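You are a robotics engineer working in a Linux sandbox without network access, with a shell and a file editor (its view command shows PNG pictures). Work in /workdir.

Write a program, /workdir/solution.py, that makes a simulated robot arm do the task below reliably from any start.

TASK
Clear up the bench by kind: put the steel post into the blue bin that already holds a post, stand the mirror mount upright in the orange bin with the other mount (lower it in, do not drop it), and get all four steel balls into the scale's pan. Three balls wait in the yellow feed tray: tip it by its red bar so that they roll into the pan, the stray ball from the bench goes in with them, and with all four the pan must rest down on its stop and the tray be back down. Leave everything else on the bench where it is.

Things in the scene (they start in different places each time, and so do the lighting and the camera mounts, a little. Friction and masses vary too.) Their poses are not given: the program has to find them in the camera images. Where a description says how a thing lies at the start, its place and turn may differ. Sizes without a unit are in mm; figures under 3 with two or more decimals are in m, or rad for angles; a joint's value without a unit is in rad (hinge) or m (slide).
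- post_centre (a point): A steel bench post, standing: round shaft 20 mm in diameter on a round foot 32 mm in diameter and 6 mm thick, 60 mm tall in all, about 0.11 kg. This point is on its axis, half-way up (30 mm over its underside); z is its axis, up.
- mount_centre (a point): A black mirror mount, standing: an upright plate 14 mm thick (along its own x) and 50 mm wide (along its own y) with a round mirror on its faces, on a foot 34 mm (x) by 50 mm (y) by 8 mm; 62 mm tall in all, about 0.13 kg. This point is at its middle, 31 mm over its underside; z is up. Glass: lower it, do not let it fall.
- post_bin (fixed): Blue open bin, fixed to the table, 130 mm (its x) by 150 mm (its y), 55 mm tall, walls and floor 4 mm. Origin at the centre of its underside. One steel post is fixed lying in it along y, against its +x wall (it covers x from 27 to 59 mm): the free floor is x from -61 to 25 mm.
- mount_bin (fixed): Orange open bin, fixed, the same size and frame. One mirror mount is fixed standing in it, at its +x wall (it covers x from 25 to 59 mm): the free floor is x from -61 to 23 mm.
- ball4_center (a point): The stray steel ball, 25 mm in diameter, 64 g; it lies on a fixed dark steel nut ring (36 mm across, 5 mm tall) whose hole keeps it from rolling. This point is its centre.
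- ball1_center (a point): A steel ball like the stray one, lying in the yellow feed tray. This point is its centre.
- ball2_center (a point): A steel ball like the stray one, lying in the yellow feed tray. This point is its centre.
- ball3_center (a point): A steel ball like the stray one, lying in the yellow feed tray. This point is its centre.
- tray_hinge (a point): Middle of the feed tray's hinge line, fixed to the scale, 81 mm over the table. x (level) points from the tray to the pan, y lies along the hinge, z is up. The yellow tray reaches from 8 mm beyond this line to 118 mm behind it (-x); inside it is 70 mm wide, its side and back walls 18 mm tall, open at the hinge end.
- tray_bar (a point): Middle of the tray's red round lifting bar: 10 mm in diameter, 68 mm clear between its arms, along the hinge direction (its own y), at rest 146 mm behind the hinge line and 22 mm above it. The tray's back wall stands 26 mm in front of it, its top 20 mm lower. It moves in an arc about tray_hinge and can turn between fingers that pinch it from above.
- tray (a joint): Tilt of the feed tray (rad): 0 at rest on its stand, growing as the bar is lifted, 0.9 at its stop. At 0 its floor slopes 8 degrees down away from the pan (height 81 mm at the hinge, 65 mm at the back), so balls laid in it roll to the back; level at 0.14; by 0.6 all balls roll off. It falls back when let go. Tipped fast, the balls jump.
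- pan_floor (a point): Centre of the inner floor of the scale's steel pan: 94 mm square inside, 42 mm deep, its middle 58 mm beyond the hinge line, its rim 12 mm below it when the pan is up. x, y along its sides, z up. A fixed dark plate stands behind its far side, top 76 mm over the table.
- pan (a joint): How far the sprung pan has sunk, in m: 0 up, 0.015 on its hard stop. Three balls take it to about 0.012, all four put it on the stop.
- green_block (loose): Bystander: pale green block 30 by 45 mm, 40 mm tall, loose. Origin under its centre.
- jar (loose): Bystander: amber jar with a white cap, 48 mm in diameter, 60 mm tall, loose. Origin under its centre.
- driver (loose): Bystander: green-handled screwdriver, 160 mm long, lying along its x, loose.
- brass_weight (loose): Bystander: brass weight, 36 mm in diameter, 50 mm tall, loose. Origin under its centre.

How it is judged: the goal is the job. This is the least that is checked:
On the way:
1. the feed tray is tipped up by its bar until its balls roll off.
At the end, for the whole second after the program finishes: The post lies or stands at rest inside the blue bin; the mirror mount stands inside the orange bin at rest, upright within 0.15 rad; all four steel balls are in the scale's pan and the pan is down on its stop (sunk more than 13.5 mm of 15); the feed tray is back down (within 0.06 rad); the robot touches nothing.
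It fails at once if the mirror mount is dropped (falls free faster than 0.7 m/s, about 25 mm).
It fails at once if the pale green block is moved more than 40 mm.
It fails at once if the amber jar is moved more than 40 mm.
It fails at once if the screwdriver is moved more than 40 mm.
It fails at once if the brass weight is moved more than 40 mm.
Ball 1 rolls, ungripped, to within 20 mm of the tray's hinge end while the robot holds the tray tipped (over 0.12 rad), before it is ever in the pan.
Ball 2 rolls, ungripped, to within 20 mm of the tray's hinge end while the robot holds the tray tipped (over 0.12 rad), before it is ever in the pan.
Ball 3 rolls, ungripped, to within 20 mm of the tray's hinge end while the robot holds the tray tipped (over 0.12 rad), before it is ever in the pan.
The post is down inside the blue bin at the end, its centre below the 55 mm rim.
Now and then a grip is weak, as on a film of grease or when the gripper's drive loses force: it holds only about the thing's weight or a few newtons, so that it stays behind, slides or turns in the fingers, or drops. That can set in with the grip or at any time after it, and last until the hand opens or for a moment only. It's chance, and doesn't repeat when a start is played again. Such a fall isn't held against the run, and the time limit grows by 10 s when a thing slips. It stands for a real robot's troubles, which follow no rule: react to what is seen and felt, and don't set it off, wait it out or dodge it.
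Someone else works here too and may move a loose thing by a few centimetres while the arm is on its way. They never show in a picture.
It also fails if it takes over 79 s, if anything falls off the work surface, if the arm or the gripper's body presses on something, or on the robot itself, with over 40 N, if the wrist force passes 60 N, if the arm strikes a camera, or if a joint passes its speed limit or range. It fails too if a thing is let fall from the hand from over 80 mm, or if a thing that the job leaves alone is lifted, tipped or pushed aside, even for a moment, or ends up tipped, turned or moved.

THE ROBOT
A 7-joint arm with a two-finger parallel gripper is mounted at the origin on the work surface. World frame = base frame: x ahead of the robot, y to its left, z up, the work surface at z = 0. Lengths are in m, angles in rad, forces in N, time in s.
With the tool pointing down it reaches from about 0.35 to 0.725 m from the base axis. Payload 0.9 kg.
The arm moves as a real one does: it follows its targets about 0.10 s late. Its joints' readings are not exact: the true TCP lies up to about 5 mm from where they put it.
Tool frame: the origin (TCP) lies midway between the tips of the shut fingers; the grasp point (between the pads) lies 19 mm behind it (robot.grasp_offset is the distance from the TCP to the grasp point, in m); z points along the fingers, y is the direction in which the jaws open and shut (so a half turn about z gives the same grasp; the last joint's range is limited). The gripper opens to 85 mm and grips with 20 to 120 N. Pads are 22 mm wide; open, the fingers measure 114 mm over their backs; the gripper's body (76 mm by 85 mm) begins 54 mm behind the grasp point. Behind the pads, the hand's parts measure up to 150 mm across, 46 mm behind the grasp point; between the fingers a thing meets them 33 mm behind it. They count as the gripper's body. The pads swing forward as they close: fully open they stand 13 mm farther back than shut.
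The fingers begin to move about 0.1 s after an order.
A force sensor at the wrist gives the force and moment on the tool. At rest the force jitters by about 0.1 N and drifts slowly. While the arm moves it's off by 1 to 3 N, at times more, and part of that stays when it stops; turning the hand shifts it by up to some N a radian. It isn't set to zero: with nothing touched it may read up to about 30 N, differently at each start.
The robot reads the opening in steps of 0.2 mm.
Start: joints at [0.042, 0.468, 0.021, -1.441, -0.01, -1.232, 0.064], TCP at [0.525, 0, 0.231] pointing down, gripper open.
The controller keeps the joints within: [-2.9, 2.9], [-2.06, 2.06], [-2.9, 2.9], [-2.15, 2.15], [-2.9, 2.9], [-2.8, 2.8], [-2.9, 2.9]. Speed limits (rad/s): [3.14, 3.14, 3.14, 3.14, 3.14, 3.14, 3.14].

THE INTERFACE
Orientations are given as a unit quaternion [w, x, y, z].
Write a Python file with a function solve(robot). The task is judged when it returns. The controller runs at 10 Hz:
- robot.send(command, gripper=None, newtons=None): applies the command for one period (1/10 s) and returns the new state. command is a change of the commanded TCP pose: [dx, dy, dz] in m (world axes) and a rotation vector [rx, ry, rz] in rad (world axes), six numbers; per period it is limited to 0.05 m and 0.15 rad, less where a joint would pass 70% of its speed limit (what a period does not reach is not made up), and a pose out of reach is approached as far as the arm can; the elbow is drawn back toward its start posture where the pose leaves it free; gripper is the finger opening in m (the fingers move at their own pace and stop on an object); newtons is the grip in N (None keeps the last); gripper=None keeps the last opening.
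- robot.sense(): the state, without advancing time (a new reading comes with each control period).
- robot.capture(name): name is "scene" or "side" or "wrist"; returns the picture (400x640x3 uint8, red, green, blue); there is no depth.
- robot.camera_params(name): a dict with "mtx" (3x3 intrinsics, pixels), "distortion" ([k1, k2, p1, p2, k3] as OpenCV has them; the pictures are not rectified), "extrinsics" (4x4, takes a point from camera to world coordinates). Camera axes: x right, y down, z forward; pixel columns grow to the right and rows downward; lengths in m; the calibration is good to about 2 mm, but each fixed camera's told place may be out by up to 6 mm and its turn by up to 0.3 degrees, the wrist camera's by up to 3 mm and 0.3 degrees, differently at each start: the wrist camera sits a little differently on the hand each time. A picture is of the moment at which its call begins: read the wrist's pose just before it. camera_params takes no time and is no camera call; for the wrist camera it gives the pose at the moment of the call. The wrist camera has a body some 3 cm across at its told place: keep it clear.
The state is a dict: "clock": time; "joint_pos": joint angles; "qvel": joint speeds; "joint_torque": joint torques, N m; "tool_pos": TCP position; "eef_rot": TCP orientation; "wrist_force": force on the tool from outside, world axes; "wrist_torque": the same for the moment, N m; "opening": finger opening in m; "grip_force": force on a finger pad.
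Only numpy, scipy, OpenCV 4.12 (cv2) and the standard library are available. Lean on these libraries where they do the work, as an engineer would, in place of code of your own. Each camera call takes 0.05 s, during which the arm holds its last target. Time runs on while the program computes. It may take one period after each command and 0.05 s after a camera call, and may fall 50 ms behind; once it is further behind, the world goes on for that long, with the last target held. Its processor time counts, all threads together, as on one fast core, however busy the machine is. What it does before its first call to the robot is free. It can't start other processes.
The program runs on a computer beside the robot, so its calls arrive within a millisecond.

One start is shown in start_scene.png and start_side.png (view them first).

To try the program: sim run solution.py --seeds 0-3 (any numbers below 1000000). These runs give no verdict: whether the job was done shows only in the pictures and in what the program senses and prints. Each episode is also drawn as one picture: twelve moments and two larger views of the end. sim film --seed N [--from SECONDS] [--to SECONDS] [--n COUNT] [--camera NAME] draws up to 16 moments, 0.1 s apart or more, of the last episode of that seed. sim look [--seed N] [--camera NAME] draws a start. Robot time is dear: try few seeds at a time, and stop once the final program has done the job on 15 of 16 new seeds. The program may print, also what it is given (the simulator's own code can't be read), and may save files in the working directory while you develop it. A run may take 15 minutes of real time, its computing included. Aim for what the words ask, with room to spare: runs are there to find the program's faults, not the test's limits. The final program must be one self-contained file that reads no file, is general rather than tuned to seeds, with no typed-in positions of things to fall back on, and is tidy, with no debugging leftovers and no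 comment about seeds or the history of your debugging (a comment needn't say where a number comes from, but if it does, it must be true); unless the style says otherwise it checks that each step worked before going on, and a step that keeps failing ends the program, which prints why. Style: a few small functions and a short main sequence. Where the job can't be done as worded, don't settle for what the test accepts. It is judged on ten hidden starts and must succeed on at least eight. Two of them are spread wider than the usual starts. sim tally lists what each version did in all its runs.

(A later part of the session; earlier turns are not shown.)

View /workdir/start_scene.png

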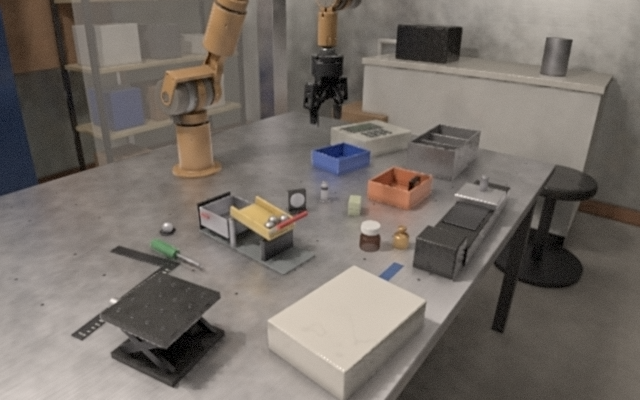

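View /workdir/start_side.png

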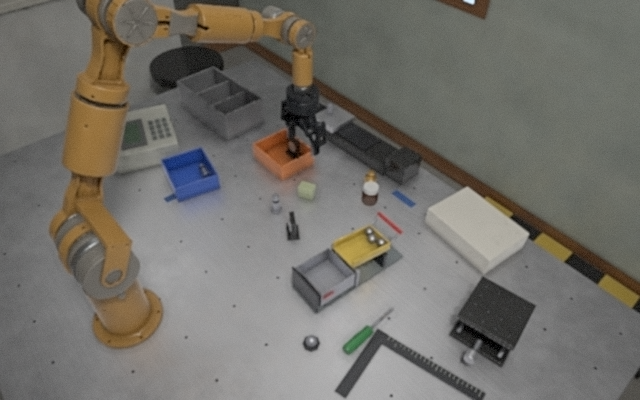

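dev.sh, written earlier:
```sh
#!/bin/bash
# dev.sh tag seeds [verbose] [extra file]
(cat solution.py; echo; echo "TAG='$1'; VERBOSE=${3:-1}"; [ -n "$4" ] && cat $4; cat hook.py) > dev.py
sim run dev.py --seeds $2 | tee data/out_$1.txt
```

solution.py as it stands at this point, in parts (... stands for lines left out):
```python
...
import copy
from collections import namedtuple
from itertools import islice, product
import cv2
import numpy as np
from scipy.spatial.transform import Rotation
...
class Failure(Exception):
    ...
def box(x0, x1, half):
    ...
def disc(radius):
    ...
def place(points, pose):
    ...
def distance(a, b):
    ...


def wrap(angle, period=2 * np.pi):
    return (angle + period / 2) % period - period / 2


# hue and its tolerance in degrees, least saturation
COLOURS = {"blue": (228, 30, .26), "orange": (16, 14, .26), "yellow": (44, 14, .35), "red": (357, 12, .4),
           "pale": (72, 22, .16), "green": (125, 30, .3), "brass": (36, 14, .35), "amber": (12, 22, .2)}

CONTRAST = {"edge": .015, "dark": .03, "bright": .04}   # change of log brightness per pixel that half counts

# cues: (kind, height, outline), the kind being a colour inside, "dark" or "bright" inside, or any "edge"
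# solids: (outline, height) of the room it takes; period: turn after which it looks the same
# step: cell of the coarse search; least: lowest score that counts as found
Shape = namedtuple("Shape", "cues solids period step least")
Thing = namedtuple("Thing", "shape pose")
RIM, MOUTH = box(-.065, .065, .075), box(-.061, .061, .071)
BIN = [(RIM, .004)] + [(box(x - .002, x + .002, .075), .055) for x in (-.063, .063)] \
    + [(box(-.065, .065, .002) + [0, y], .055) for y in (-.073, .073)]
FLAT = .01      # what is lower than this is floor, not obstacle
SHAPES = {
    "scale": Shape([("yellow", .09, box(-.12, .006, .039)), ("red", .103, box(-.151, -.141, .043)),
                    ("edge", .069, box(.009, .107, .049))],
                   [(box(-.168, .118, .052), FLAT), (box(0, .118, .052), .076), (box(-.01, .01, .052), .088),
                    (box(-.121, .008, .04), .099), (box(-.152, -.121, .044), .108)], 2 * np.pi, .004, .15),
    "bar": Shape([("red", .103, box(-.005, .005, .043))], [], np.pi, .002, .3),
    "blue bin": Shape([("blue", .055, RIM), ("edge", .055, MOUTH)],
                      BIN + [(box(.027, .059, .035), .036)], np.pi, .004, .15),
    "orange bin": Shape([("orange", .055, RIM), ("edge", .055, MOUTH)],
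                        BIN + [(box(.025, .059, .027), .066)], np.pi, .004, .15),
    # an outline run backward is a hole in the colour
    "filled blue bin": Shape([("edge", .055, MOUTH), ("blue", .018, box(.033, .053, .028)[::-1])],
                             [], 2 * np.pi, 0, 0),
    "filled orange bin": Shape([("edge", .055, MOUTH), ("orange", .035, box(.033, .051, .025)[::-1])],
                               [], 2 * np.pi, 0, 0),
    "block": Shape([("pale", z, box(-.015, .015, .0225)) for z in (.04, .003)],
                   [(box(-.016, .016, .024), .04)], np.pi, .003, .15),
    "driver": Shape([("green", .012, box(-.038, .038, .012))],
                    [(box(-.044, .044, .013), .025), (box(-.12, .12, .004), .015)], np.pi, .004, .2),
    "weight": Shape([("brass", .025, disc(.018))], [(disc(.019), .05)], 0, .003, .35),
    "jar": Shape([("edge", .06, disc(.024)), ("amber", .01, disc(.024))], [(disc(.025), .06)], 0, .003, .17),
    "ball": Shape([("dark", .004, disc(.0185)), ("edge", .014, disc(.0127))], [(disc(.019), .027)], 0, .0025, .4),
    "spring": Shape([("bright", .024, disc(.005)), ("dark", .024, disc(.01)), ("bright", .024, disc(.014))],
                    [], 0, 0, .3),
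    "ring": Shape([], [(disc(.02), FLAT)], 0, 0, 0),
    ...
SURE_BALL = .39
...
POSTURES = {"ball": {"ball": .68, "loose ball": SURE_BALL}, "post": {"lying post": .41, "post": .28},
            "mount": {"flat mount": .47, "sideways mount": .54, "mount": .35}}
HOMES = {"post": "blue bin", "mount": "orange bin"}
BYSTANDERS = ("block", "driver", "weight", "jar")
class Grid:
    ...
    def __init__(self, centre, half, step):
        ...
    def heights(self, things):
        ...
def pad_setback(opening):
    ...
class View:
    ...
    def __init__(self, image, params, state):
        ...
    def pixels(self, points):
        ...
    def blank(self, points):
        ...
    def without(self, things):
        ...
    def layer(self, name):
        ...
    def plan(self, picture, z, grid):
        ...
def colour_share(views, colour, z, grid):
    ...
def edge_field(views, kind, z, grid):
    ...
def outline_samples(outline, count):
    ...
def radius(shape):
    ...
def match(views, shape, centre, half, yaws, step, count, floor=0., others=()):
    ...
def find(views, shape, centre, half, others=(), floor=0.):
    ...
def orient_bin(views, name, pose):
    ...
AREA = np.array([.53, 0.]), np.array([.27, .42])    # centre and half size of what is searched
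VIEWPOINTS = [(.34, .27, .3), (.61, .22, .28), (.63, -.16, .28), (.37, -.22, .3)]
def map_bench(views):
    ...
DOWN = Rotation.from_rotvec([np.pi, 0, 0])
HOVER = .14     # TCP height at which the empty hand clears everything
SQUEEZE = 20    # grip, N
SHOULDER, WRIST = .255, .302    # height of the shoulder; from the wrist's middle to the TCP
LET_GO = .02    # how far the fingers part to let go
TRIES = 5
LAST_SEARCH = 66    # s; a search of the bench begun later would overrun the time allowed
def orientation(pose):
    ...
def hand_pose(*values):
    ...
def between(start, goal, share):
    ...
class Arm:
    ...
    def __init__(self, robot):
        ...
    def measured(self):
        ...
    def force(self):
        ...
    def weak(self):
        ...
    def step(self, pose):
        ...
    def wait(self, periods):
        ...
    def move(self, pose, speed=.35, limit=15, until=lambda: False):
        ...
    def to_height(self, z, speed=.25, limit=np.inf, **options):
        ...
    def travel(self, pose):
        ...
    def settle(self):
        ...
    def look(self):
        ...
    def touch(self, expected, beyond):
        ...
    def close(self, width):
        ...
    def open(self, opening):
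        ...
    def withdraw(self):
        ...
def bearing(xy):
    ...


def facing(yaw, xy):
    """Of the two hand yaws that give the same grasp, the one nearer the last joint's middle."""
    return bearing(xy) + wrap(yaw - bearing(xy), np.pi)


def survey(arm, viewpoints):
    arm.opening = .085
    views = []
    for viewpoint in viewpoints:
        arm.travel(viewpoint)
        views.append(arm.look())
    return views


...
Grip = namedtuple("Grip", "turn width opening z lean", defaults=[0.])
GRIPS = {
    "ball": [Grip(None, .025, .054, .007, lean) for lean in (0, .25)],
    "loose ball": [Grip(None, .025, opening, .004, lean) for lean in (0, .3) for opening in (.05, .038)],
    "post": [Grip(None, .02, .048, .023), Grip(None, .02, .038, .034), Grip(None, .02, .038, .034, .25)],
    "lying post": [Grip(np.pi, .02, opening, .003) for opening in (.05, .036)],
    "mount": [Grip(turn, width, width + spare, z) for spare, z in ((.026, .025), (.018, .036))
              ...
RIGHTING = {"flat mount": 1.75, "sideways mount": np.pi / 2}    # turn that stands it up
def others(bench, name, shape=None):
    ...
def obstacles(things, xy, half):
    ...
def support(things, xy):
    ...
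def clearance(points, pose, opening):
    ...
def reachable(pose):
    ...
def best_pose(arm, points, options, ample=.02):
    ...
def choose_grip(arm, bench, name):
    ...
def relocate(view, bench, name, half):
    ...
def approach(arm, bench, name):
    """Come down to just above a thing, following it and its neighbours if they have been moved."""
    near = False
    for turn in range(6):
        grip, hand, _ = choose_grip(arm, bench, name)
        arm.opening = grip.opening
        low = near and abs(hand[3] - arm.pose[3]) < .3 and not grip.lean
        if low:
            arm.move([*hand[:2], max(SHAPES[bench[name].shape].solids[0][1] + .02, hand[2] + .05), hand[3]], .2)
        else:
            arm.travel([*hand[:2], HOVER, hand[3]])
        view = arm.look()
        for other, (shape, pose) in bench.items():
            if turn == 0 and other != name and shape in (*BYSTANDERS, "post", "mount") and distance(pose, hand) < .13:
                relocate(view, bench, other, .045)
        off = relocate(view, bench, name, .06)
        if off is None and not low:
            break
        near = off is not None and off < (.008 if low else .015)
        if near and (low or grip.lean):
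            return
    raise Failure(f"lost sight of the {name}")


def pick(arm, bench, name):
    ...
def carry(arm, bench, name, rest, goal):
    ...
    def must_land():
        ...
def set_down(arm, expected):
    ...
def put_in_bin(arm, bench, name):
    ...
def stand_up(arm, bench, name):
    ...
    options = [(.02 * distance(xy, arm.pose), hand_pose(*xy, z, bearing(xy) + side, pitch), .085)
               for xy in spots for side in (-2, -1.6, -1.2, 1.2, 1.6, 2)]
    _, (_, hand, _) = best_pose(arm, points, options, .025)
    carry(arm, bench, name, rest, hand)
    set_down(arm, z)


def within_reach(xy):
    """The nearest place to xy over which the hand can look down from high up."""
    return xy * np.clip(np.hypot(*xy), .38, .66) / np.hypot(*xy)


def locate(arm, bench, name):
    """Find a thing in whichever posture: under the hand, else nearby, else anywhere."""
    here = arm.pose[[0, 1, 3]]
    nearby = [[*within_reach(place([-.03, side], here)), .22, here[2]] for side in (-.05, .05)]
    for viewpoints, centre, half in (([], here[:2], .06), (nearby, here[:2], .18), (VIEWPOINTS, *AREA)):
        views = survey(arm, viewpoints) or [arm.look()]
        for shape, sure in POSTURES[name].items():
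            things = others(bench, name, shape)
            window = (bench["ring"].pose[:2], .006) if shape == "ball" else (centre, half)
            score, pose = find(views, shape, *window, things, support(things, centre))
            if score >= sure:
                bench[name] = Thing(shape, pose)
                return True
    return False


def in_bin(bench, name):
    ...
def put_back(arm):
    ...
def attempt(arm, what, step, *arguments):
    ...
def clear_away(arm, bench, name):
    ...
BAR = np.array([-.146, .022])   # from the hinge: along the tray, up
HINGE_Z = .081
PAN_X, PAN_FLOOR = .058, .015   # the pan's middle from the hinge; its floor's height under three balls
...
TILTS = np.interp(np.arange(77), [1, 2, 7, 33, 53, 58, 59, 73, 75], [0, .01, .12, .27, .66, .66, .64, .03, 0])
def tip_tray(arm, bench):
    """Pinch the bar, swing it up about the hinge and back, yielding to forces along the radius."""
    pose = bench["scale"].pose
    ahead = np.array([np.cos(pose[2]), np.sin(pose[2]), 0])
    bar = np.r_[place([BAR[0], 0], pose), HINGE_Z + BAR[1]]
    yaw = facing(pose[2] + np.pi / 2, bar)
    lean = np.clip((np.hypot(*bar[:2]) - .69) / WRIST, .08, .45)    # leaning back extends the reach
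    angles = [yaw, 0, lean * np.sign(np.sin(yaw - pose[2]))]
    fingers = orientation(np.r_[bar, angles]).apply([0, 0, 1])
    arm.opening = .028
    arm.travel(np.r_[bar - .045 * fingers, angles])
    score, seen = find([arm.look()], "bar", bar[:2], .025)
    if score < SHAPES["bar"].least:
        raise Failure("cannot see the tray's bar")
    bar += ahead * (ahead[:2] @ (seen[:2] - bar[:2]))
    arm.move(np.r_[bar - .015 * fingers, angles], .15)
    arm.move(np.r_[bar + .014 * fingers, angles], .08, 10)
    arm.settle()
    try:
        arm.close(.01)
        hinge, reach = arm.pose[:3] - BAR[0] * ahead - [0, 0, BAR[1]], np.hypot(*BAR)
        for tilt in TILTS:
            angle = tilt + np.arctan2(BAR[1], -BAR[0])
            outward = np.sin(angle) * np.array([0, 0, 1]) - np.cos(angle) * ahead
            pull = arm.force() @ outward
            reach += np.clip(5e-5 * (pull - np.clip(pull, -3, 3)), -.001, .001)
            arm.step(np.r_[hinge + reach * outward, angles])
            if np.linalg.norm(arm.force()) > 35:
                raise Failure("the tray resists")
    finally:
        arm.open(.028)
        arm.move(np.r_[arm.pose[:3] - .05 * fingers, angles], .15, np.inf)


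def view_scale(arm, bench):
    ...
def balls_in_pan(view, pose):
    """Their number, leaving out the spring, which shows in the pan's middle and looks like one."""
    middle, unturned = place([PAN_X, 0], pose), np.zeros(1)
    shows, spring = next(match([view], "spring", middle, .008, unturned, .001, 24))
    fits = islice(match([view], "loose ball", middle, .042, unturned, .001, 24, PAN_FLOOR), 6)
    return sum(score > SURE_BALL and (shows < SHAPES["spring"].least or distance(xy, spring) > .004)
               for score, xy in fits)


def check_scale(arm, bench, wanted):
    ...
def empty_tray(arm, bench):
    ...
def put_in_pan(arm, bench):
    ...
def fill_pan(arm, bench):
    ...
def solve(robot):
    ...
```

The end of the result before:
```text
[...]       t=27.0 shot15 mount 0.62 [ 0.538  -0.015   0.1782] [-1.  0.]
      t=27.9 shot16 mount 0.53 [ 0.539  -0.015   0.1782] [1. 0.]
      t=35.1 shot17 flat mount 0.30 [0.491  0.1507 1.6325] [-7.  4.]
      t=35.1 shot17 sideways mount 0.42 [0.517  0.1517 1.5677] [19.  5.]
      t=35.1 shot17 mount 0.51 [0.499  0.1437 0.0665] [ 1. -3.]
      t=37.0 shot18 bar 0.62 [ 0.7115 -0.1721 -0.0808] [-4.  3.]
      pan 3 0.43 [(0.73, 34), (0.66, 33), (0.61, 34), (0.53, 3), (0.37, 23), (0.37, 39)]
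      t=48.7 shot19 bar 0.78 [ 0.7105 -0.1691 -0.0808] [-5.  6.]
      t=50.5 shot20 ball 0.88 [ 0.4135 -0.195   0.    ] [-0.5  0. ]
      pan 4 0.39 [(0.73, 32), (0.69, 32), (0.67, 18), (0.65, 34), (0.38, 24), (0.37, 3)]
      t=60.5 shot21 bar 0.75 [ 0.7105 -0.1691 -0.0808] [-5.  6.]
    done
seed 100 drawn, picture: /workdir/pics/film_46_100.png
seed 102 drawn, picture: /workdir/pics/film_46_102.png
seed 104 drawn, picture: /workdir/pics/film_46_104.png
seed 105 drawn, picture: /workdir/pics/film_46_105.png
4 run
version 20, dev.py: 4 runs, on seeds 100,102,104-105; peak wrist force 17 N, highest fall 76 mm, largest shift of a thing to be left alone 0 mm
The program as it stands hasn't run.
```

```bash
cd /workdir && python3 - <<'E'
s=open('solution.py').read()
def r(a,b):
    global s
    assert s.count(a)==1,a
    s=s.replace(a,b)
r('''        low = near and abs(hand[3] - arm.pose[3]) < .3 and not grip.lean
        if low:
            arm.move([*hand[:2], max(SHAPES[bench[name].shape].solids[0][1] + .02, hand[2] + .05), hand[3]], .2)
        else:
            arm.travel([*hand[:2], HOVER, hand[3]])
''','''        low = near and not grip.lean
        if not low or abs(hand[3] - arm.pose[3]) > .3:
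            arm.travel([*hand[:2], HOVER, hand[3]])
        if low:
            arm.move([*hand[:2], max(SHAPES[bench[name].shape].solids[0][1] + .02, hand[2] + .05), hand[3]], .2)
''')
r("[], 0, 0, .3),\n    \"ring\"","[], 0, 0, .25),\n    \"ring\"")
r("distance(xy, spring) > .004)","distance(xy, spring) > .0055)")
r("for turn in range(6):","for looks in range(6):"); r("if turn == 0 and","if looks == 0 and")
open('solution.py','w').write(s)
E
awk 'length>120' solution.py; sim run solution.py --seeds 106-109; sim tally | tail -1
```

```text
seed 106: ran (41.6 s, 1.3 s of it while the program computed)
  peaks (forces smoothed over 0.04 s; joint_speed as a share of its limit): {'wrist_N': 11.99, 'joint_speed': 0.37}
  printed:
    tray: cannot see the tray's bar
    tray: a ball is still in it
    tray: cannot see the tray's bar
    tray: a ball is still in it
    tray: cannot see the tray's bar
    tray: a ball is still in it
    tray: cannot see the tray's bar
    tray: a ball is still in it
    tray: cannot see the tray's bar
    tray: a ball is still in it
    tray: cannot see the tray's bar
    stopped: could not empty the tray and put it back down
seed 107: ran (54.65 s, 0.75 s of it while the program computed)
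  peaks (forces smoothed over 0.04 s; joint_speed as a share of its limit): {'wrist_N': 12.05, 'joint_speed': 0.4}
  printed:
    done
seed 108: ran (42.69 s, 1.44 s of it while the program computed)
  peaks (forces smoothed over 0.04 s; joint_speed as a share of its limit): {'wrist_N': 25.01, 'joint_speed': 0.35}; upsets: ['post was moved 27 mm at 8.0 s']
  printed:
    tray: cannot see the tray's bar
    tray: a ball is still in it
    tray: cannot see the tray's bar
    tray: a ball is still in it
    tray: cannot see the tray's bar
    tray: a ball is still in it
    tray: cannot see the tray's bar
    tray: a ball is still in it
    tray: cannot see the tray's bar
    tray: a ball is still in it
    tray: cannot see the tray's bar
    stopped: could not empty the tray and put it back down
seed 109: ran (61.43 s, 1.48 s of it while the program computed)
  peaks (forces smoothed over 0.04 s; joint_speed as a share of its limit): {'wrist_N': 17.05, 'joint_speed': 0.38}
  printed:
    mount: the grip went weak
    done
seed 106 drawn, picture: /workdir/pics/film_50_106.png
seed 107 drawn, picture: /workdir/pics/film_50_107.png
seed 108 drawn, picture: /workdir/pics/film_50_108.png
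seed 109 drawn, picture: /workdir/pics/film_50_109.png
4 run
version 21, solution.py as it stands: 4 runs, on seeds 106-109; peak wrist force 25 N, highest fall 76 mm, largest shift of a thing to be left alone 0 mm
```

View /workdir/pics/film_50_106.png

View /workdir/pics/film_50_108.png

```bash
cd /workdir && sim film --seed 106 --from 39.5 --to 41.5 --n 4 --camera wrist;  sim film --seed 108 --from 40.6 --to 42.6 --n 4 --camera wrist
```

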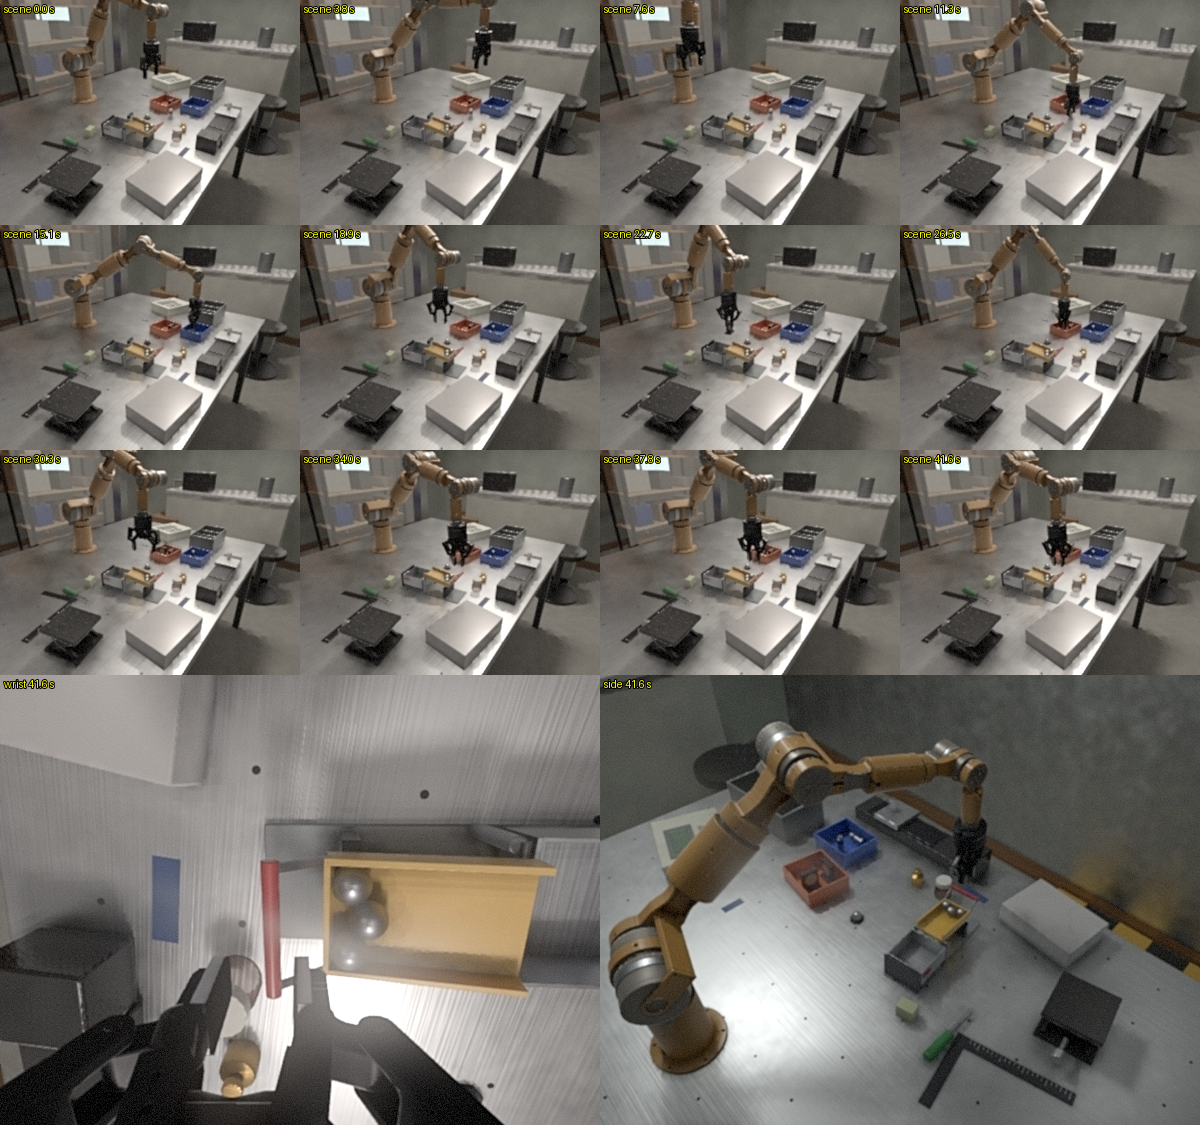

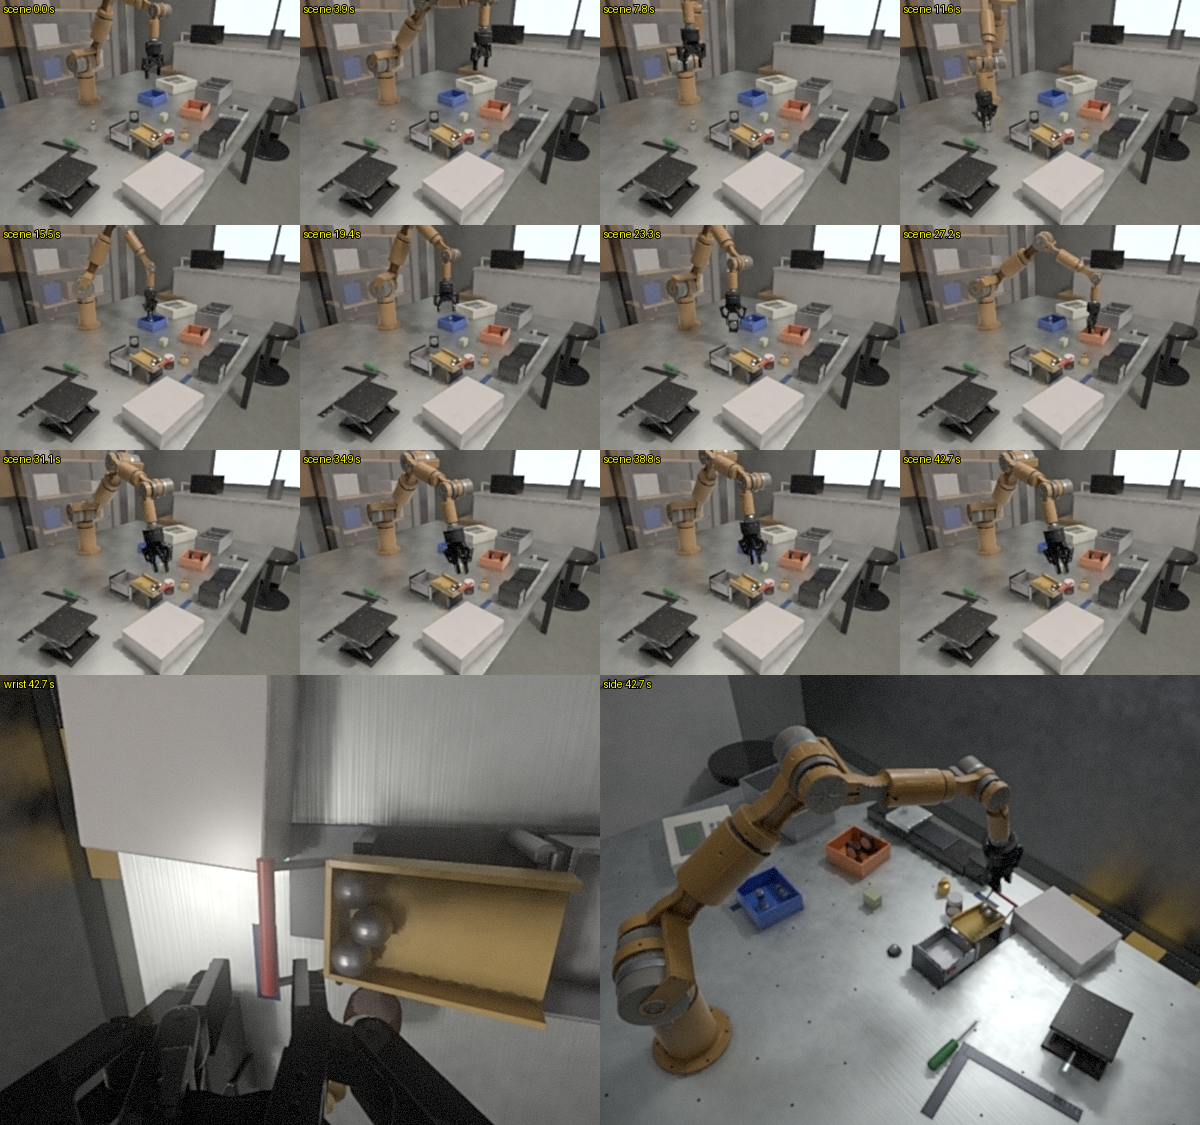

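```text
picture: /workdir/pics/part_6_106.png
picture: /workdir/pics/part_7_108.png
```

```bash
cd /workdir && cat > exp4.py <<'E'
def solve(robot):
    arm = Arm(robot)
    bench = map_bench([arm.look()] + survey(arm, VIEWPOINTS))
    def no(*a,**k): raise Failure('test')
    Arm.close=no
    attempt(arm, "tray", tip_tray, bench)
    view_scale(arm, bench)
E
./dev.sh m 106,108 1 exp4.py; cat > t13.py <<'E'
import pickle,glob
from solution import *
T=[]
for f in sorted(glob.glob('data/run_m_*.pkl')):
    L=pickle.load(open(f,'rb'))
    x=[x for x in L['finds'] if x[2]=='bar'][0]
    n,im,p,st=L['shots'][x[0]-1]; v=View(im,p,st)
    g=Grid(x[3],.06,.0004)
    row=[v.plan(im,.103,g)[...,::-1]]+[cv2.cvtColor((v.plan(a,.103,g)*255).clip(0,255).astype(np.uint8),cv2.COLOR_GRAY2BGR) for a in (v.layer('red'),v.hsv[...,1].copy(),v.seen)]
    T.append(np.hstack(row)); print(st['opening'])
    pts=v.pixels(np.array([[*x[-1][1][:2]+[0,d],.103] for d in (-.03,0,.03)])).astype(int) if x[-1][1] is not None else []
    for a,b in pts: print(v.hsv[b,a-8:a+9:2].round(2).T)
cv2.imwrite('m.png',np.vstack(T))
E
python3 t13.py
```

View /workdir/m.png

```text
seed 106: ran (10.96 s, 0.81 s of it while the program computed)
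  peaks (forces smoothed over 0.04 s; joint_speed as a share of its limit): {'wrist_N': 1.27, 'joint_speed': 0.45}
  printed:
    data/run_m_149405040.pkl
      t=6.3 shot4 scale 0.51 [ 0.546  -0.193  -2.9983] 
      t=6.3 shot4 blue bin 0.50 [0.662 0.272 0.001] 
      t=6.4 shot4 orange bin 0.72 [ 0.495   0.204  -0.1199] 
      t=6.4 shot4 block 0.22 [ 0.379  -0.279   0.6341] 
      t=6.5 shot4 driver 0.57 [ 0.369  -0.382   0.0478] 
      t=6.5 shot4 weight 0.59 [0.714 0.015 0.   ] 
      t=6.6 shot4 jar 0.33 [ 0.726 -0.069  0.   ] 
      t=6.6 shot4 ball 0.73 [0.49  0.023 0.   ] 
      t=6.8 shot4 mount 0.50 [ 0.466  -0.089   0.2526] 
      t=7.0 shot4 post 0.40 [0.596 0.096 0.   ] 
      t=8.6 shot5 bar 0.26 [ 0.6905 -0.1831  0.1617] [  0. -11.]
    tray: cannot see the tray's bar
seed 108: ran (11.16 s, 0.81 s of it while the program computed)
  peaks (forces smoothed over 0.04 s; joint_speed as a share of its limit): {'wrist_N': 1.27, 'joint_speed': 0.42}
  printed:
    data/run_m_149886675.pkl
      t=6.3 shot4 scale 0.52 [ 0.602  -0.213   3.1162] 
      t=6.4 shot4 blue bin 0.57 [ 0.336   0.247  -0.0594] 
      t=6.5 shot4 orange bin 0.57 [0.64   0.241  0.1673] 
      t=6.5 shot4 block 0.17 [0.546  0.058  0.0933] 
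      t=6.5 shot4 driver 0.55 [ 0.367  -0.384   0.0478] 
      t=6.5 shot4 weight 0.56 [ 0.729 -0.033  0.   ] 
      t=6.6 shot4 jar 0.23 [ 0.694 -0.105  0.   ] 
      t=6.7 shot4 ball 0.74 [ 0.479 -0.105  0.   ] 
      t=6.8 shot4 mount 0.55 [ 0.437  -0.045  -1.0126] 
      t=7.0 shot4 post 0.35 [ 0.35 -0.24  0.  ] 
      t=8.8 shot5 bar 0.20 [ 0.751  -0.2177  0.0231] [ 3. -1.]
    tray: cannot see the tray's bar
seed 106 drawn, picture: /workdir/pics/film_52_106.png
seed 108 drawn, picture: /workdir/pics/film_52_108.png
2 run
0.028055
[[1.0800e+00 1.1200e+00 1.2100e+00 1.6000e+00 1.5700e+00 3.5809e+02
  3.3446e+02 2.0958e+02 2.3282e+02]
 [2.4000e-01 2.5000e-01 2.6000e-01 2.6000e-01 1.8000e-01 6.0000e-02
  1.0000e-02 1.0000e-02 1.0000e-02]
 [1.3619e+02 1.3434e+02 1.3097e+02 1.2334e+02 1.2087e+02 1.3017e+02
  1.2771e+02 1.2176e+02 1.1526e+02]]
[[2.2000e+00 1.7400e+00 9.4000e-01 1.3700e+00 1.3300e+00 1.3600e+00
  1.5200e+00 2.4900e+00 3.3800e+00]
 [1.2000e-01 2.2000e-01 2.4000e-01 2.4000e-01 2.4000e-01 2.5000e-01
  2.5000e-01 2.2000e-01 1.3000e-01]
 [1.7392e+02 1.5807e+02 1.7049e+02 1.7678e+02 1.7918e+02 1.6968e+02
  1.6287e+02 1.5318e+02 1.5590e+02]]
[[2.7970e+02 2.2627e+02 3.5356e+02 3.5823e+02 7.8000e-01 8.8000e-01
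  1.3700e+00 1.2500e+00 1.6200e+00]
 [0.0000e+00 0.0000e+00 1.0000e-02 7.0000e-02 2.1000e-01 2.7000e-01
  2.5000e-01 2.2000e-01 2.5000e-01]
 [2.1382e+02 2.2452e+02 2.2661e+02 2.1152e+02 1.5362e+02 1.6157e+02
  1.7864e+02 1.9377e+02 1.7223e+02]]
0.028055
[[2.3308e+02 2.3439e+02 3.4428e+02 1.6000e+00 7.7000e-01 3.5966e+02
  8.9000e-01 1.7900e+00 3.0100e+00]
 [2.0000e-02 2.0000e-02 4.0000e-02 1.5000e-01 2.2000e-01 2.1000e-01
  2.4000e-01 2.4000e-01 2.3000e-01]
 [2.6485e+02 2.6496e+02 2.4952e+02 1.7663e+02 1.7399e+02 1.8897e+02
  1.6226e+02 1.5337e+02 1.4083e+02]]
[[2.3246e+02 2.7849e+02 3.4428e+02 3.5705e+02 3.5997e+02 6.2000e-01
  9.0000e-01 1.4300e+00 1.9200e+00]
 [7.0000e-02 7.0000e-02 1.5000e-01 2.3000e-01 2.5000e-01 2.6000e-01
  2.6000e-01 2.4000e-01 2.2000e-01]
 [1.4581e+02 1.4471e+02 1.5708e+02 1.6795e+02 1.7792e+02 1.6901e+02
  1.5589e+02 1.4631e+02 1.3313e+02]]
[[2.5485e+02 3.2752e+02 3.5174e+02 3.5856e+02 3.5943e+02 1.3000e-01
  1.3000e-01 0.0000e+00 3.5720e+02]
 [9.0000e-02 1.6000e-01 2.8000e-01 3.4000e-01 3.5000e-01 3.6000e-01
  3.6000e-01 3.2000e-01 2.6000e-01]
 [1.1781e+02 1.2512e+02 1.5189e+02 1.6382e+02 1.5931e+02 1.4830e+02
  1.3410e+02 1.2069e+02 1.0604e+02]]
```

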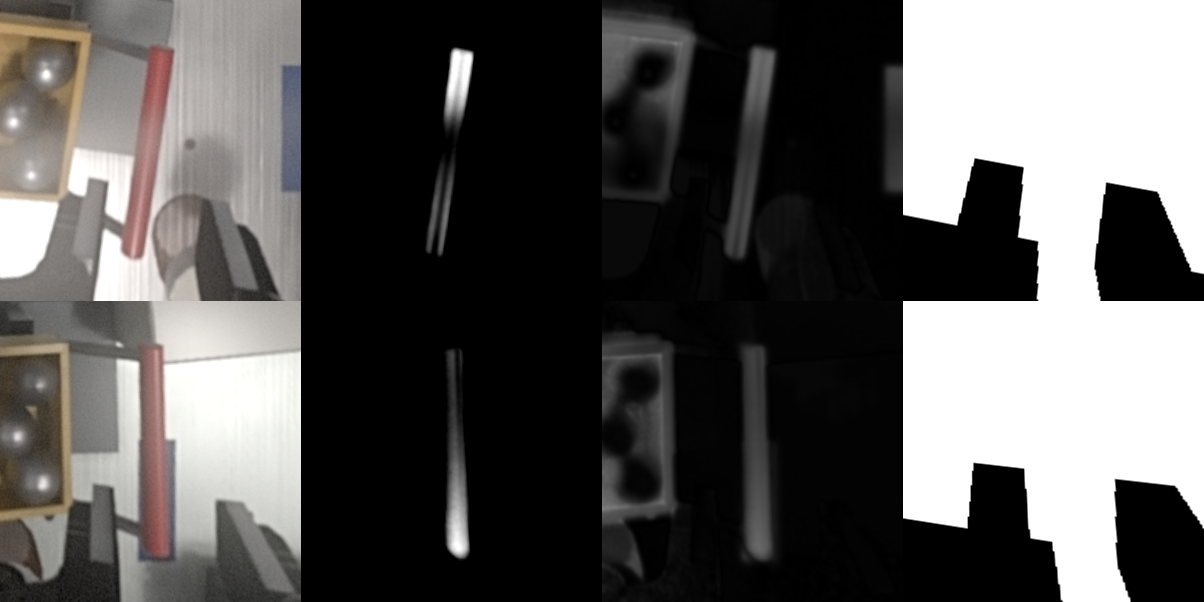

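```bash
cd /workdir && cat > t14.py <<'E'
import pickle,glob
import solution as S
from solution import *
for f in sorted(glob.glob('data/run_[bdefghijklm]_*.pkl')):
    L=pickle.load(open(f,'rb')); out=[]
    for x in L['finds']:
        if x[2] not in('bar','scale') or (x[2]=='scale' and x[1]!=5): continue
        r=[]
        for sat in (.4,.17):
            S.COLOURS['red']=(357,12,sat)
            vs=[View(*s[1:]) for s in L['shots'][x[0]-x[1]:x[0]]]
            r.append(find(vs,x[2],x[3],x[4]))
        out.append(f"{x[2]} {r[0][0]:.2f}>{r[1][0]:.2f} d{(r[1][1]-r[0][1])[:2]*1e3}".replace('.]',']') if r[0][1] is not None and r[1][1] is not None else f"{x[2]} {r[0][0]:.2f}>{r[1][0]:.2f}")
    print(f[9:14],' | '.join(out))
E
python3 -c "
import numpy as np; np.set_printoptions(precision=0,suppress=True); exec(open('t14.py').read())"
```

```text
b_355 scale 0.44>0.41 d[ 0. -1]
b_355 scale 0.52>0.44 d[ 1. -1] | bar 0.78>0.67 d[0. 0]
d_978 scale 0.43>0.40 d[ 0. -1]
d_979 scale 0.55>0.52 d[ 0. -1] | bar 0.83>0.80 d[0. 0] | bar 0.63>0.44 d[-2. -2]
d_979 scale 0.53>0.48 d[0. 0] | bar 0.72>0.75 d[-1.  1] | bar 0.55>0.46 d[-2.  0]
d_979 scale 0.56>0.49 d[0. 0] | bar 0.77>0.74 d[ 0. -1] | bar 0.52>0.47 d[-4.  0]
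e_325 scale 0.43>0.40 d[ 0. -1] | bar 0.66>0.78 d[-1. -3] | bar 0.83>0.52 d[ 1. -1]
f_326 scale 0.55>0.47 d[1. 0] | bar 0.80>0.68 d[0. 0] | bar 0.80>0.54 d[-1. -2]
f_327 scale 0.51>0.45 d[0. 0]
g_663 scale 0.45>0.47 d[0. 0] | bar 0.81>0.82 d[0. 0] | bar 0.81>0.56 d[2. 0]
g_663 scale 0.50>0.47 d[1. 0]
h_662 scale 0.45>0.38 d[-3.  0] | bar 0.82>0.80 d[0. 0] | bar 0.72>0.51 d[2. 2] | bar 0.81>0.80 d[0. 0] | bar 0.70>0.51 d[2. 2]
i_682 scale 0.52>0.51 d[0. 0] | bar 0.74>0.83 d[0. 1] | bar 0.73>0.72 d[0. 0]
i_690 scale 0.48>0.44 d[0. 0] | bar 0.80>0.62 d[0. 0] | bar 0.71>0.50 d[ 2. -1]
i_697 scale 0.58>0.56 d[0. 0] | bar 0.77>0.80 d[1. 0] | bar 0.66>0.50 d[ 2. -1]
j_682 scale 0.56>0.46 d[1. 0] | bar 0.80>0.72 d[0. 0] | bar 0.63>0.49 d[-2.  0]
k_544 scale 0.56>0.51 d[0. 0] | bar 0.76>0.71 d[ 0. -1] | bar 0.60>0.48 d[3. 1]
l_589 scale 0.49>0.47 d[ 0. -2] | bar 0.72>0.77 d[ 0. -1] | bar 0.64>0.47 d[ 2. -2] | bar 0.66>0.49 d[ 2. -2]
l_589 scale 0.55>0.54 d[-1.  0] | bar 0.78>0.79 d[ 0. -1] | bar 0.74>0.50 d[2. 0] | bar 0.72>0.50 d[2. 2]
l_589 scale 0.57>0.54 d[0. 0] | bar 0.62>0.71 d[ 0. -1] | bar 0.78>0.64 d[ 1. -2] | bar 0.75>0.59 d[ 1. -2]
l_590 scale 0.53>0.47 d[-1. -1] | bar 0.73>0.71 d[ 0. -1] | bar 0.80>0.52 d[2. 0] | bar 0.81>0.51 d[ 2. -1]
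m_149 scale 0.51>0.52 d[0. 0] | bar 0.26>0.78 d[-1. 12]
m_149 scale 0.52>0.51 d[0. 0] | bar 0.20>0.77 d[-2.  1]
```

```bash
cd /workdir && sed -i 's/(.4,.17)/(.4,.26)/' t14.py && python3 -c "
import numpy as np; np.set_printoptions(precision=0,suppress=True); exec(open('t14.py').read())" | tail -14
```

```text
g_663 scale 0.45>0.48 d[0. 0] | bar 0.81>0.87 d[0. 0] | bar 0.81>0.68 d[1. 0]
g_663 scale 0.50>0.52 d[0. 0]
h_662 scale 0.45>0.41 d[0. 0] | bar 0.82>0.85 d[0. 0] | bar 0.72>0.51 d[2. 2] | bar 0.81>0.85 d[0. 0] | bar 0.70>0.52 d[2. 2]
i_682 scale 0.52>0.53 d[0. 0] | bar 0.74>0.82 d[0. 1] | bar 0.73>0.79 d[0. 0]
i_690 scale 0.48>0.46 d[-1. -1] | bar 0.80>0.78 d[0. 0] | bar 0.71>0.51 d[ 1. -1]
i_697 scale 0.58>0.57 d[0. 0] | bar 0.77>0.83 d[1. 0] | bar 0.66>0.50 d[ 1. -1]
j_682 scale 0.56>0.54 d[0. 0] | bar 0.80>0.81 d[0. 0] | bar 0.63>0.48 d[-2.  0]
k_544 scale 0.56>0.55 d[0. 0] | bar 0.76>0.78 d[ 0. -1] | bar 0.60>0.49 d[3. 1]
l_589 scale 0.49>0.48 d[ 0. -2] | bar 0.72>0.78 d[0. 0] | bar 0.64>0.47 d[ 1. -2] | bar 0.66>0.46 d[ 2. -3]
l_589 scale 0.55>0.56 d[0. 0] | bar 0.78>0.84 d[0. 0] | bar 0.74>0.50 d[1. 0] | bar 0.72>0.51 d[1. 2]
l_589 scale 0.57>0.58 d[0. 0] | bar 0.62>0.71 d[ 0. -1] | bar 0.78>0.68 d[ 0. -2] | bar 0.75>0.64 d[ 0. -2]
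l_590 scale 0.53>0.48 d[0. 0] | bar 0.73>0.76 d[ 0. -1] | bar 0.80>0.52 d[1. 0] | bar 0.81>0.54 d[ 0. -1]
m_149 scale 0.51>0.53 d[0. 0] | bar 0.26>0.56 d[-2. 13]
m_149 scale 0.52>0.53 d[0. 0] | bar 0.20>0.56 d[-1.  2]
```

```bash
cd /workdir && python3 - <<'E'
s=open('solution.py').read()
def r(a,b):
    global s
    assert s.count(a)==1,a
    s=s.replace(a,b)
r('"red": (357, 12, .4)','"red": (357, 12, .2)')
r("[], np.pi, .002, .3),\n    \"blue bin\"","[], np.pi, .002, .25),\n    \"blue bin\"")
r('''    if score < SHAPES["bar"].least:
        raise Failure("cannot see the tray's bar")
    bar += ahead''','''    if score >= SHAPES["bar"].least:    # otherwise its place from the survey has to do
        bar += ahead''')
r('''def within_reach(xy):
    """The nearest place to xy over which the hand can look down from high up."""
    return xy * np.clip(np.hypot(*xy), .38, .66) / np.hypot(*xy)


''','')
r('''def survey(arm, viewpoints):''','''def aside(pose, side, z):
    """A viewpoint within reach, to one side of a hand pose, that shows what lies under that pose."""
    xy = place([-.03, side], pose[[0, 1, 3]])
    return [*xy * np.clip(np.hypot(*xy), .38, .66) / np.hypot(*xy), z, pose[3]]


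def survey(arm, viewpoints):''')
r('''    here = arm.pose[[0, 1, 3]]
    nearby = [[*within_reach(place([-.03, side], here)), .22, here[2]] for side in (-.05, .05)]
    for viewpoints, centre, half in (([], here[:2], .06), (nearby, here[:2], .18), (VIEWPOINTS, *AREA)):
''','''    here, nearby = arm.pose[:2], [aside(arm.pose, side, .22) for side in (-.05, .05)]
    for viewpoints, centre, half in (([], here, .06), (nearby, here, .18), (VIEWPOINTS, *AREA)):
''')
r('''        if off is None and not low:
            break
        near = off is not None and off < (.008 if low else .015)
''','''        if off is None:    # glare may hide it, and that moves with the camera
            arm.travel(aside(hand, .08, HOVER))
            if relocate(arm.look(), bench, name, .06) is None:
                break
            return
        near = off < (.008 if low else .015)
''')
open('solution.py','w').write(s)
E
cat > exp6.py <<'E'
_rel=relocate; _n={}
def relocate(view,bench,name,half):
    if half>.05:
        _n[name]=_n.get(name,0)+1
        if _n[name]==(2 if name=='post' else 1): print('TEST blind',name); return None
    return _rel(view,bench,name,half)
E
sed -n '/^def approach/,/^def carry/p' solution.py; ./dev.sh n 106,108 1 exp6.py | grep -v shot4; sim tally | tail -2
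```

```text
def approach(arm, bench, name):
    """Come down to just above a thing, following it and its neighbours if they have been moved."""
    near = False
    for looks in range(6):
        grip, hand, _ = choose_grip(arm, bench, name)
        arm.opening = grip.opening
        low = near and not grip.lean
        if not low or abs(hand[3] - arm.pose[3]) > .3:
            arm.travel([*hand[:2], HOVER, hand[3]])
        if low:
            arm.move([*hand[:2], max(SHAPES[bench[name].shape].solids[0][1] + .02, hand[2] + .05), hand[3]], .2)
        view = arm.look()
        for other, (shape, pose) in bench.items():
            if looks == 0 and other != name and shape in (*BYSTANDERS, "post", "mount") and distance(pose, hand) < .13:
                relocate(view, bench, other, .045)
        off = relocate(view, bench, name, .06)
        if off is None:    # glare may hide it, and that moves with the camera
            arm.travel(aside(hand, .08, HOVER))
            if relocate(arm.look(), bench, name, .06) is None:
                break
            return
        near = off < (.008 if low else .015)
        if near and (low or grip.lean):
            return
    raise Failure(f"lost sight of the {name}")


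def pick(arm, bench, name):
    """Grasp a thing; returns the grip and the TCP height at which the thing would rest on the table."""
    approach(arm, bench, name)
    grip, hand, room = choose_grip(arm, bench, name)
    arm.opening = grip.opening
    if abs(hand[3] - arm.pose[3]) > .3:
        arm.withdraw()
    arm.move([*hand[:2], arm.pose[2], *hand[3:]])
    speed, z = .12 if room > .008 else .03, hand[2]
    if grip.z < .015:    # too close to the bench for the arm's readings: feel for it first
        expected = z - grip.z - pad_setback(grip.opening)
        arm.to_height(expected + .008, speed, 10)
        contact = arm.touch(expected, .014)
        if contact is None:
            raise Failure("did not feel the bench")
        z += contact - expected
        arm.to_height(z)
        arm.wait(1)
    else:
        arm.to_height(z, speed, 10)
    arm.close(grip.width)
    return grip, z - support(others(bench, name), hand)


def carry(arm, bench, name, rest, goal):
seed 106: ran (58.59 s, 0.84 s of it while the program computed)
  peaks (forces smoothed over 0.04 s; joint_speed as a share of its limit): {'wrist_N': 16.16, 'joint_speed': 0.42}
  printed:
    data/run_n_338035247.pkl
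      t=8.8 shot5 post 0.44 [0.597 0.095 0.   ] [ 1. -1.]
    TEST blind post
      t=11.2 shot7 post 0.51 [0.597 0.095 0.   ] [0. 0.]
      t=19.5 shot8 lying post 0.30 [ 0.628   0.273  -0.0893] [-15.   1.]
      t=19.5 shot8 post 0.40 [0.64  0.272 0.   ] [-3.  0.]
    TEST blind mount
      t=22.1 shot10 mount 0.70 [ 0.464  -0.089   0.2154] [-2.  0.]
      t=30.7 shot11 flat mount 0.30 [0.4861 0.2023 0.2765] [10. -4.]
      t=30.7 shot11 sideways mount 0.33 [0.5041 0.2163 1.4723] [28. 10.]
      t=30.7 shot11 mount 0.36 [ 0.4771  0.2053 -1.608 ] [ 1. -1.]
      t=32.6 shot12 bar 0.72 [ 0.6895 -0.1721  0.1444] [-1.  0.]
      pan 3 0.36 [(0.72, 31), (0.69, 36), (0.57, 39), (0.53, 2), (0.25, 54), (0.22, 56)]
      t=44.4 shot13 bar 0.51 [ 0.6895 -0.1691  0.1444] [-1.  3.]
    TEST blind ball
      t=46.3 shot15 ball 0.84 [0.4905 0.023  0.    ] [0.5 0. ]
      pan 4 0.25 [(0.71, 27), (0.7, 15), (0.69, 34), (0.52, 38), (0.24, 10), (0.22, 55)]
      t=57.3 shot16 bar 0.51 [ 0.6895 -0.1701  0.1444] [-1.  2.]
    done
seed 108: ran (57.42 s, 0.67 s of it while the program computed)
  peaks (forces smoothed over 0.04 s; joint_speed as a share of its limit): {'wrist_N': 14.1, 'joint_speed': 0.45}; upsets: ['post was moved 27 mm at 7.2 s']
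  printed:
    data/run_n_338519138.pkl
      t=7.9 shot5 post 0.49 [ 0.332 -0.263  0.   ] [-18. -23.]
    TEST blind post
      t=9.1 shot7 post 0.46 [ 0.331 -0.262  0.   ] [-1.  1.]
      t=18.3 shot8 lying post 0.35 [0.303  0.2491 3.0638] [-14.   1.]
      t=18.3 shot8 post 0.47 [0.318  0.2461 0.    ] [ 1. -2.]
    TEST blind mount
      t=20.7 shot10 mount 0.71 [ 0.438  -0.043  -0.9754] [1. 2.]
      t=29.6 shot11 flat mount 0.38 [0.6143 0.2428 1.7737] [-7.  5.]
      t=29.6 shot11 sideways mount 0.37 [0.6413 0.2478 1.695 ] [20. 10.]
      t=29.6 shot11 mount 0.41 [0.6253 0.2378 0.1409] [4. 0.]
      t=31.5 shot12 bar 0.68 [ 0.749  -0.2157 -0.0115] [1. 1.]
      pan 3 0.45 [(0.71, 36), (0.7, 29), (0.65, 34), (0.5, 1), (0.24, 52), (0.23, 57)]
      t=43.4 shot13 bar 0.69 [ 0.746  -0.2177 -0.0289] [-2. -1.]
    TEST blind ball
      t=45.2 shot15 ball 0.92 [ 0.481  -0.1035  0.    ] [2.  1.5]
      pan 4 0.26 [(0.7, 36), (0.68, 28), (0.66, 15), (0.63, 36), (0.32, 33), (0.25, 51)]
      t=56.1 shot16 bar 0.71 [ 0.746  -0.2177 -0.0289] [-2. -1.]
    done
seed 106 drawn, picture: /workdir/pics/film_54_106.png
seed 108 drawn, picture: /workdir/pics/film_54_108.png
2 run
version 23, dev.py: 2 runs, on seeds 106,108; peak wrist force 16 N, highest fall 69 mm, largest shift of a thing to be left alone 0 mm
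The program as it stands hasn't run.
```

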